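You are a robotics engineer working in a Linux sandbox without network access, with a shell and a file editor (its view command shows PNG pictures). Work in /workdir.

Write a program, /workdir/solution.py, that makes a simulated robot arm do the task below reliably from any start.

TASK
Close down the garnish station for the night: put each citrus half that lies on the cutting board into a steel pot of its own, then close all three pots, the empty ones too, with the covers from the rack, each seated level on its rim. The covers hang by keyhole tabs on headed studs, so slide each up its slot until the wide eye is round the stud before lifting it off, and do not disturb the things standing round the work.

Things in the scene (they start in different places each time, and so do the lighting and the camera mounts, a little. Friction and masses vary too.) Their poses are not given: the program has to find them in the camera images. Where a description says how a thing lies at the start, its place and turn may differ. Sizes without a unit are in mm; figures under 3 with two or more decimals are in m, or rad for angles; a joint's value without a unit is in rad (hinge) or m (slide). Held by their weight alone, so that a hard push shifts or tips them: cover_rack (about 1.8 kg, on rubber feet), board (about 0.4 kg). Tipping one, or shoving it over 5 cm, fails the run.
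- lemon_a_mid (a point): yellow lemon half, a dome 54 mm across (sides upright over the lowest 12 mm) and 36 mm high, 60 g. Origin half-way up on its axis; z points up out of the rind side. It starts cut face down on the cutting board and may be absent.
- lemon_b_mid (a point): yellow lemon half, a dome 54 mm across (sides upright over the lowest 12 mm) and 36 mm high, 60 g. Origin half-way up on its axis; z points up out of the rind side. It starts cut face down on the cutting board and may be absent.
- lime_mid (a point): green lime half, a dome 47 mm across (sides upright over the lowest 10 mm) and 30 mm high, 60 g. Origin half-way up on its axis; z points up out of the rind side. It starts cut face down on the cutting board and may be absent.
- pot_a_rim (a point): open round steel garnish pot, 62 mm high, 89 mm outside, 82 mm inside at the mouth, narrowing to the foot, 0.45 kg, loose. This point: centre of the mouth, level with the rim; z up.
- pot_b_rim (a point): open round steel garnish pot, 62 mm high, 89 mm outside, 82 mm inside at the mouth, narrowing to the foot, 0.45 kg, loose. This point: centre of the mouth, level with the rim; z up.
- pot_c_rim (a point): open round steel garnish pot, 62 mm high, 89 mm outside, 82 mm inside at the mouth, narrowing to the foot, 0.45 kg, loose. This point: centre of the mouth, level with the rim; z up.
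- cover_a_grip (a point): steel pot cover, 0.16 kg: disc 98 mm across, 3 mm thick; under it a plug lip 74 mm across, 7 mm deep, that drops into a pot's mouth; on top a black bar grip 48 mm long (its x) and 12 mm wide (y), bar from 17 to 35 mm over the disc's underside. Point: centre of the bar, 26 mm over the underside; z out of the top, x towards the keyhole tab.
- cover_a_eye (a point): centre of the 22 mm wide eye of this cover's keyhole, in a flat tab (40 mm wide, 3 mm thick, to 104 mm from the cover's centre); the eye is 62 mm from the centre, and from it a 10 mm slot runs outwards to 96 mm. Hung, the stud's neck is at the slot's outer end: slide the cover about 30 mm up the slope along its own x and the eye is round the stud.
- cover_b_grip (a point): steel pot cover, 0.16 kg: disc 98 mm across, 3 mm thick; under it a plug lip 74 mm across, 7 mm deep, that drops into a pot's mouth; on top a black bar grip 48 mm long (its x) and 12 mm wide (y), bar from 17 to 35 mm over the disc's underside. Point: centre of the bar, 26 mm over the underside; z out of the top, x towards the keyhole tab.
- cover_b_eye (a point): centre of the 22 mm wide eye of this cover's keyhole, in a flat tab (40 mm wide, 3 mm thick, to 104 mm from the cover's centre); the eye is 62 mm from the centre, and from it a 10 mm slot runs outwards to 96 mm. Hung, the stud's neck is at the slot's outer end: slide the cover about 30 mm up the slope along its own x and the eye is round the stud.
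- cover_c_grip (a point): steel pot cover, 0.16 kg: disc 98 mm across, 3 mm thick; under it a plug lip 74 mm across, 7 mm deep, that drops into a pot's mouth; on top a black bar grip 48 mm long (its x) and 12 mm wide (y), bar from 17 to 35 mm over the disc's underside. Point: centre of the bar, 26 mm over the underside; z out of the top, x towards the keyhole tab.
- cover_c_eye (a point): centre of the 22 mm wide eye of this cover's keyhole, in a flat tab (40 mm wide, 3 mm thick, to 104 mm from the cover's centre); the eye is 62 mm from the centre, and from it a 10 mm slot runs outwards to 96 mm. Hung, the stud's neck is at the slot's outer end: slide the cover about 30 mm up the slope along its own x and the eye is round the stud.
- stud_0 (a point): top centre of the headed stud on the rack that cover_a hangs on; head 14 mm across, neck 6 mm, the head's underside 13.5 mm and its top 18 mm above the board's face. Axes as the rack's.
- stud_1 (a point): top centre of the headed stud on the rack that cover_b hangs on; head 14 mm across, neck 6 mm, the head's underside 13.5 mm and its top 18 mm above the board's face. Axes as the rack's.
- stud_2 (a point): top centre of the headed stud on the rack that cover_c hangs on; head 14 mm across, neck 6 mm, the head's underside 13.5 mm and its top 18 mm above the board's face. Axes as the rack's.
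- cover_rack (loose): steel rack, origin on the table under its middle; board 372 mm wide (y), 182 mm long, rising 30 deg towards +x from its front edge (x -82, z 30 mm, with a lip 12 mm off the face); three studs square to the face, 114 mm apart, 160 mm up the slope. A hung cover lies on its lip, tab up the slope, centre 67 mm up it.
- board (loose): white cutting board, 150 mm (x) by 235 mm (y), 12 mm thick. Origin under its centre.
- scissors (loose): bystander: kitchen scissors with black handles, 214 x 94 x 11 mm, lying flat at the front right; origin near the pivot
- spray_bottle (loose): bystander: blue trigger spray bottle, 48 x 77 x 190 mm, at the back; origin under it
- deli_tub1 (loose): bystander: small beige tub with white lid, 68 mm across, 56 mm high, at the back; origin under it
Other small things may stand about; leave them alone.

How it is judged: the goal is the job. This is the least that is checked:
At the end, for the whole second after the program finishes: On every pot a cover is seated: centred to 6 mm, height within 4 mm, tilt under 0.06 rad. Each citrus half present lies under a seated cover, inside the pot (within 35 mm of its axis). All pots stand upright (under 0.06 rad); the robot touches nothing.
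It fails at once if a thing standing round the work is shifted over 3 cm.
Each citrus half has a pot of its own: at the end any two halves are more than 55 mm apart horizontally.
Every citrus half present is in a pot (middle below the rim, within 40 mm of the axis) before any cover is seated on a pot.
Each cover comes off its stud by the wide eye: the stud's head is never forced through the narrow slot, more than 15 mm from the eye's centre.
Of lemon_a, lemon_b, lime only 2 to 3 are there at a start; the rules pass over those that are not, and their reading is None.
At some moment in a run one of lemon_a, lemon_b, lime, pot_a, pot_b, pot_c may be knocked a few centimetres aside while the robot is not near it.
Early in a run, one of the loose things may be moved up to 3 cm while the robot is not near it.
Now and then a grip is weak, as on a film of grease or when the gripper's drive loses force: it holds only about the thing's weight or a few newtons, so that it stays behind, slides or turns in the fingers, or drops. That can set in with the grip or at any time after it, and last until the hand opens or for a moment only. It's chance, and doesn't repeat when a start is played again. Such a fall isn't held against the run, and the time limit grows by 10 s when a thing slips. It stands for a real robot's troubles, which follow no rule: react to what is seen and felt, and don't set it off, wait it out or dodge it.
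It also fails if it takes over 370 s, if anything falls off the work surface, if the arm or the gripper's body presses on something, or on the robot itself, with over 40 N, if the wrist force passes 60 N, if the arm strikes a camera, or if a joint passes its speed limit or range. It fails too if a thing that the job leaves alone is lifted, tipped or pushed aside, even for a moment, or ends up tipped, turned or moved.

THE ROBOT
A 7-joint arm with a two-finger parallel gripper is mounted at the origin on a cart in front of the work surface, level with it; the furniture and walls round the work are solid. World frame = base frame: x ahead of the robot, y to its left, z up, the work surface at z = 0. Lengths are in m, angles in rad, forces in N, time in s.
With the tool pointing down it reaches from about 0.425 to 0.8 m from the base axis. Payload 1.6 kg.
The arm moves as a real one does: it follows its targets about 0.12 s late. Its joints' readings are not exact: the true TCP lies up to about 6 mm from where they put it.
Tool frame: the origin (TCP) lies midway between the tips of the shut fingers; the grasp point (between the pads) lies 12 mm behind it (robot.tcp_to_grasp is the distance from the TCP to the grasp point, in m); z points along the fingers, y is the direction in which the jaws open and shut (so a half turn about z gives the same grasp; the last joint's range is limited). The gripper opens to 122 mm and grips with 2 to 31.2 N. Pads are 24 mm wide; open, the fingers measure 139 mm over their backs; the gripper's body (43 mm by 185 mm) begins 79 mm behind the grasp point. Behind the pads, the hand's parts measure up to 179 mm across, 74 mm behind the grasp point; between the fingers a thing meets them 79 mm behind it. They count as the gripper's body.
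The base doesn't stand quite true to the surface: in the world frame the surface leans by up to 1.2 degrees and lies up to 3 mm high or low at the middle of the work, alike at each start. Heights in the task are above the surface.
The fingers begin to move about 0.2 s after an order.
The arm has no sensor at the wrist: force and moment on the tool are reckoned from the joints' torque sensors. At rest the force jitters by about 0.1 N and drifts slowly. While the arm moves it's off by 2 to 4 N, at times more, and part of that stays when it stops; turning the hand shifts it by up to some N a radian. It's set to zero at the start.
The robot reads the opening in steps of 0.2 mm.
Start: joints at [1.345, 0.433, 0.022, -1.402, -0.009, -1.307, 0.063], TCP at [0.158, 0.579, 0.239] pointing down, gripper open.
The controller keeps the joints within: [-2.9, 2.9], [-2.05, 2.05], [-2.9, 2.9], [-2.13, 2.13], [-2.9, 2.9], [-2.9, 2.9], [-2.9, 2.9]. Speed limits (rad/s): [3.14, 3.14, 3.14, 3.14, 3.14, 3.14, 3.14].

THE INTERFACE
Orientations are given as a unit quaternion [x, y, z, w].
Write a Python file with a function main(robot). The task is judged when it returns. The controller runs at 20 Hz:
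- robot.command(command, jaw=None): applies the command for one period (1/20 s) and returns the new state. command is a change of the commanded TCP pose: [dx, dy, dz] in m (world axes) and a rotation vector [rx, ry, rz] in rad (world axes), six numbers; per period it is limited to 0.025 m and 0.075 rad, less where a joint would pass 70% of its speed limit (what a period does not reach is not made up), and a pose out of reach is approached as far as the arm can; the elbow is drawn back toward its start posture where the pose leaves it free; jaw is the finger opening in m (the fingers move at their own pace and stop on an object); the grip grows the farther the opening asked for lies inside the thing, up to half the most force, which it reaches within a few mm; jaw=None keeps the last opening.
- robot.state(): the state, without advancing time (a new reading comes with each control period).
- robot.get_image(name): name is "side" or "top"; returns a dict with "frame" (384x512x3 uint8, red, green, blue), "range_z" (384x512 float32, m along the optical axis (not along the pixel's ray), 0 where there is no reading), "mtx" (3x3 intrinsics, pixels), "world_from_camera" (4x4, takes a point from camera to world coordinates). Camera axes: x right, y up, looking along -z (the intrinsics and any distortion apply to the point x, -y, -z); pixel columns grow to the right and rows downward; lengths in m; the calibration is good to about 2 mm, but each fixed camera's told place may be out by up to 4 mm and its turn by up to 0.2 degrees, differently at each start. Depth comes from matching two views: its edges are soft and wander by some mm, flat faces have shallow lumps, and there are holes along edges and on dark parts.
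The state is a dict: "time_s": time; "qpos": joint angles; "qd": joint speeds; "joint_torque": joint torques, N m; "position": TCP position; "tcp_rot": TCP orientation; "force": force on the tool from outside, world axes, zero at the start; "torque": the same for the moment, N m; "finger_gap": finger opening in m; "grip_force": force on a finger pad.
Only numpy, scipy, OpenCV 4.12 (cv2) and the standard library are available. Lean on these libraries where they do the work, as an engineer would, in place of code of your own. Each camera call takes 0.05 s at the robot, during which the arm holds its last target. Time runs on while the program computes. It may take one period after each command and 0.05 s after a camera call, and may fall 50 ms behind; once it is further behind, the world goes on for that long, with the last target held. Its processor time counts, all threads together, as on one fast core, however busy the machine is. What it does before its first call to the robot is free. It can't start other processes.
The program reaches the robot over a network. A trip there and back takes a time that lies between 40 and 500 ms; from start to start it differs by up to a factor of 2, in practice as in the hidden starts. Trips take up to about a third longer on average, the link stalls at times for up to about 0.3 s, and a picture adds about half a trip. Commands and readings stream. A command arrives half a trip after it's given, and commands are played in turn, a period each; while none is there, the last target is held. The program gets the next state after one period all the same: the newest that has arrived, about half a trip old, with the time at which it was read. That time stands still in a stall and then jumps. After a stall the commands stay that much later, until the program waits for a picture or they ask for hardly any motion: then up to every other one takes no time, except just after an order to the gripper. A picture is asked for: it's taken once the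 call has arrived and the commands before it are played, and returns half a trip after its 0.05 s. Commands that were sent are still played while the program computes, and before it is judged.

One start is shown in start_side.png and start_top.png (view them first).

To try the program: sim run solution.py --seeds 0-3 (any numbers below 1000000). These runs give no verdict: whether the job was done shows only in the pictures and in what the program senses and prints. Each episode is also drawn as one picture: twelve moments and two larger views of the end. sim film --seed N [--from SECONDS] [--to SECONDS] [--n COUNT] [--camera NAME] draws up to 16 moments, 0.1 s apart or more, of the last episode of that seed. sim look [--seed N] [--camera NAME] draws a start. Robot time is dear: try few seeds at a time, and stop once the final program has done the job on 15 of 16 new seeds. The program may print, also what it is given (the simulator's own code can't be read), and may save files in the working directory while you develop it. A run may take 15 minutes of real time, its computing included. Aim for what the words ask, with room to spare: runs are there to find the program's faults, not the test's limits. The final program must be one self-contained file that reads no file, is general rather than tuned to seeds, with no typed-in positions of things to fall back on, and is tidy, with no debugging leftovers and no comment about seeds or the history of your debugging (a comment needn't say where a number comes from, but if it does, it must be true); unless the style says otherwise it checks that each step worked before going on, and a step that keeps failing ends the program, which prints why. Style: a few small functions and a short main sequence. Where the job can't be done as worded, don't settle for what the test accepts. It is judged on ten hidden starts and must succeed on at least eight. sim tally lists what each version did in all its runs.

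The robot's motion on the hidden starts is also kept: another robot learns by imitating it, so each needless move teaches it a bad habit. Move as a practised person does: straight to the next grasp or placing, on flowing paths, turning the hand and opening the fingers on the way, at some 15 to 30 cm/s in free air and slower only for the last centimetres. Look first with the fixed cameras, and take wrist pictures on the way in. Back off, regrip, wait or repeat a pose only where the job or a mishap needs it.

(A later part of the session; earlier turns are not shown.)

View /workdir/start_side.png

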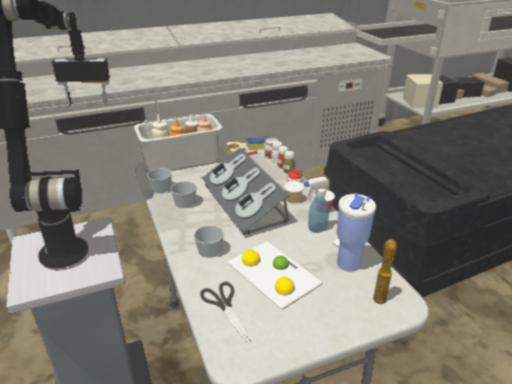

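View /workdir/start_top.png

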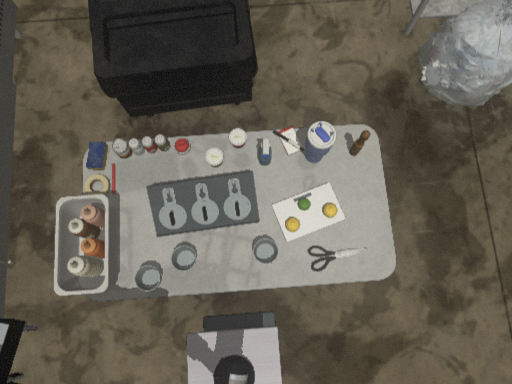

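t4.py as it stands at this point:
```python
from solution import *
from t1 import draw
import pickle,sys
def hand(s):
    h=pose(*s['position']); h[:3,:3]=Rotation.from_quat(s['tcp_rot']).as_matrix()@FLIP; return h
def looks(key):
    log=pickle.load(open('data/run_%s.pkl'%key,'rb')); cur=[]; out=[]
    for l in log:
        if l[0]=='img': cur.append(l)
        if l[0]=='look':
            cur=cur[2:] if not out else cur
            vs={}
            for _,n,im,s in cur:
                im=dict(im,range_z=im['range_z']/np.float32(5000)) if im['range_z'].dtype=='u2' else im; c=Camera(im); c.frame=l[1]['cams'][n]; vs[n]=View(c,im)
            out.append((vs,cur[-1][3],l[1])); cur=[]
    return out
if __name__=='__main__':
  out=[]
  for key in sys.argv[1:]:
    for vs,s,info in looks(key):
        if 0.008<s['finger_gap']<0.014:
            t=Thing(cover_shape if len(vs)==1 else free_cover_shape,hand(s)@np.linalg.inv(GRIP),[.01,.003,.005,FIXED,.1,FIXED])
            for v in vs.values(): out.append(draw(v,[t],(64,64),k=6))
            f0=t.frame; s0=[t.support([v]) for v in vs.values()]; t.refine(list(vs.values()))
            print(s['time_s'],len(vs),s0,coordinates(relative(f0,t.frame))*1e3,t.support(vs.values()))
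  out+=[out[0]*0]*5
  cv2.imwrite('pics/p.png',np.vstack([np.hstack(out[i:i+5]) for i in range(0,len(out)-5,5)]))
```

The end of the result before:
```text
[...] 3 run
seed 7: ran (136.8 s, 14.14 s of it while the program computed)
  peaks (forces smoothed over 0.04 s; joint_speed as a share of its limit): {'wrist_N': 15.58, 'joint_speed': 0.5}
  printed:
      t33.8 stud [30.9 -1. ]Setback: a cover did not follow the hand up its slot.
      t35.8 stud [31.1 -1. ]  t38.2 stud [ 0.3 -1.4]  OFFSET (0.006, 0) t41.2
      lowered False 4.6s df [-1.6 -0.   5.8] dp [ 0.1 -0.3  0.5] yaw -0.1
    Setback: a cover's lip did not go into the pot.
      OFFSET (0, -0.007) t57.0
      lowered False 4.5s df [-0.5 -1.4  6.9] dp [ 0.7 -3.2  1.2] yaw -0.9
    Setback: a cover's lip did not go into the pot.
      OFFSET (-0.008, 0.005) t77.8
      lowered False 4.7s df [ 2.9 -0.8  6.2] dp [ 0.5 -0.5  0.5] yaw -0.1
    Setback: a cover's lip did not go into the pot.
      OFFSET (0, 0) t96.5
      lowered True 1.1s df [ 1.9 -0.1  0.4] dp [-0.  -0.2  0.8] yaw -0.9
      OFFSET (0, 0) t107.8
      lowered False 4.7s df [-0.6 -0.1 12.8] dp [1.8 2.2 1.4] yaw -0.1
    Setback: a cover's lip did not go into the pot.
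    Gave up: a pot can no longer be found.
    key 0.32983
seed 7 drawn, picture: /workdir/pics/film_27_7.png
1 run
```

```bash
cd /workdir; cat > sh.py <<'E'
from t4 import *
key=sys.argv[1]; ts=[float(x) for x in sys.argv[2:]]
L=[l for l in looks(key) if len(l[0])==2]; print([round(l[1]['time_s']) for l in L]); out=[]
for t in ts:
    vs,s,info=min(L,key=lambda l:abs(l[1]['time_s']-t)); row=[]
    for n,v in vs.items():
        th=[Pot(f) for f in info['pots']]+[Cover(f) for f in info['covers']]
        org=(v.camera.project(np.array([.5,.03,.06]))[0]-(110,65)).round().astype(int)
        a=draw(v,th if 1 else [],(220,130),org=org,k=4); cv2.putText(a,'%.1f'%s['time_s'],(5,20),0,.7,(255,0,0),2); row.append(a)
    out.append(np.hstack(row))
cv2.imwrite('pics/sh_%s.png'%key,np.vstack(out))
E
python3 sh.py 0.32983 47 52 63 83; python3 sh.py 0.31277 13 19 70 97;  python3 sh.py 0.30412 56 62 75; python3 sh.py 0.32981 61 66 75 88
```

View /workdir/pics/sh_0.32983.png

View /workdir/pics/sh_0.31277.png

View /workdir/pics/sh_0.30412.png

View /workdir/pics/sh_0.32981.png

```text
[5, 11, 20, 27, 31, 36, 41, 48, 51, 57, 64, 69, 73, 75, 77, 85, 88, 91, 94, 96, 100, 103, 105, 108, 115, 118, 121]
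[5, 11, 14, 17, 19, 22, 25, 27, 31, 41, 45, 48, 56, 61, 67, 71, 73, 76, 80, 83, 88, 95, 98, 101, 105, 107, 111, 113]
[5, 10, 12, 18, 28, 31, 38, 40, 44, 48, 54, 57, 60, 63, 66, 70, 75, 79, 84, 87, 91, 94, 97, 101, 105, 109, 113, 118]
[6, 12, 19, 29, 33, 39, 42, 45, 48, 53, 59, 62, 65, 70, 73, 76, 78, 81, 84, 87, 89]
```

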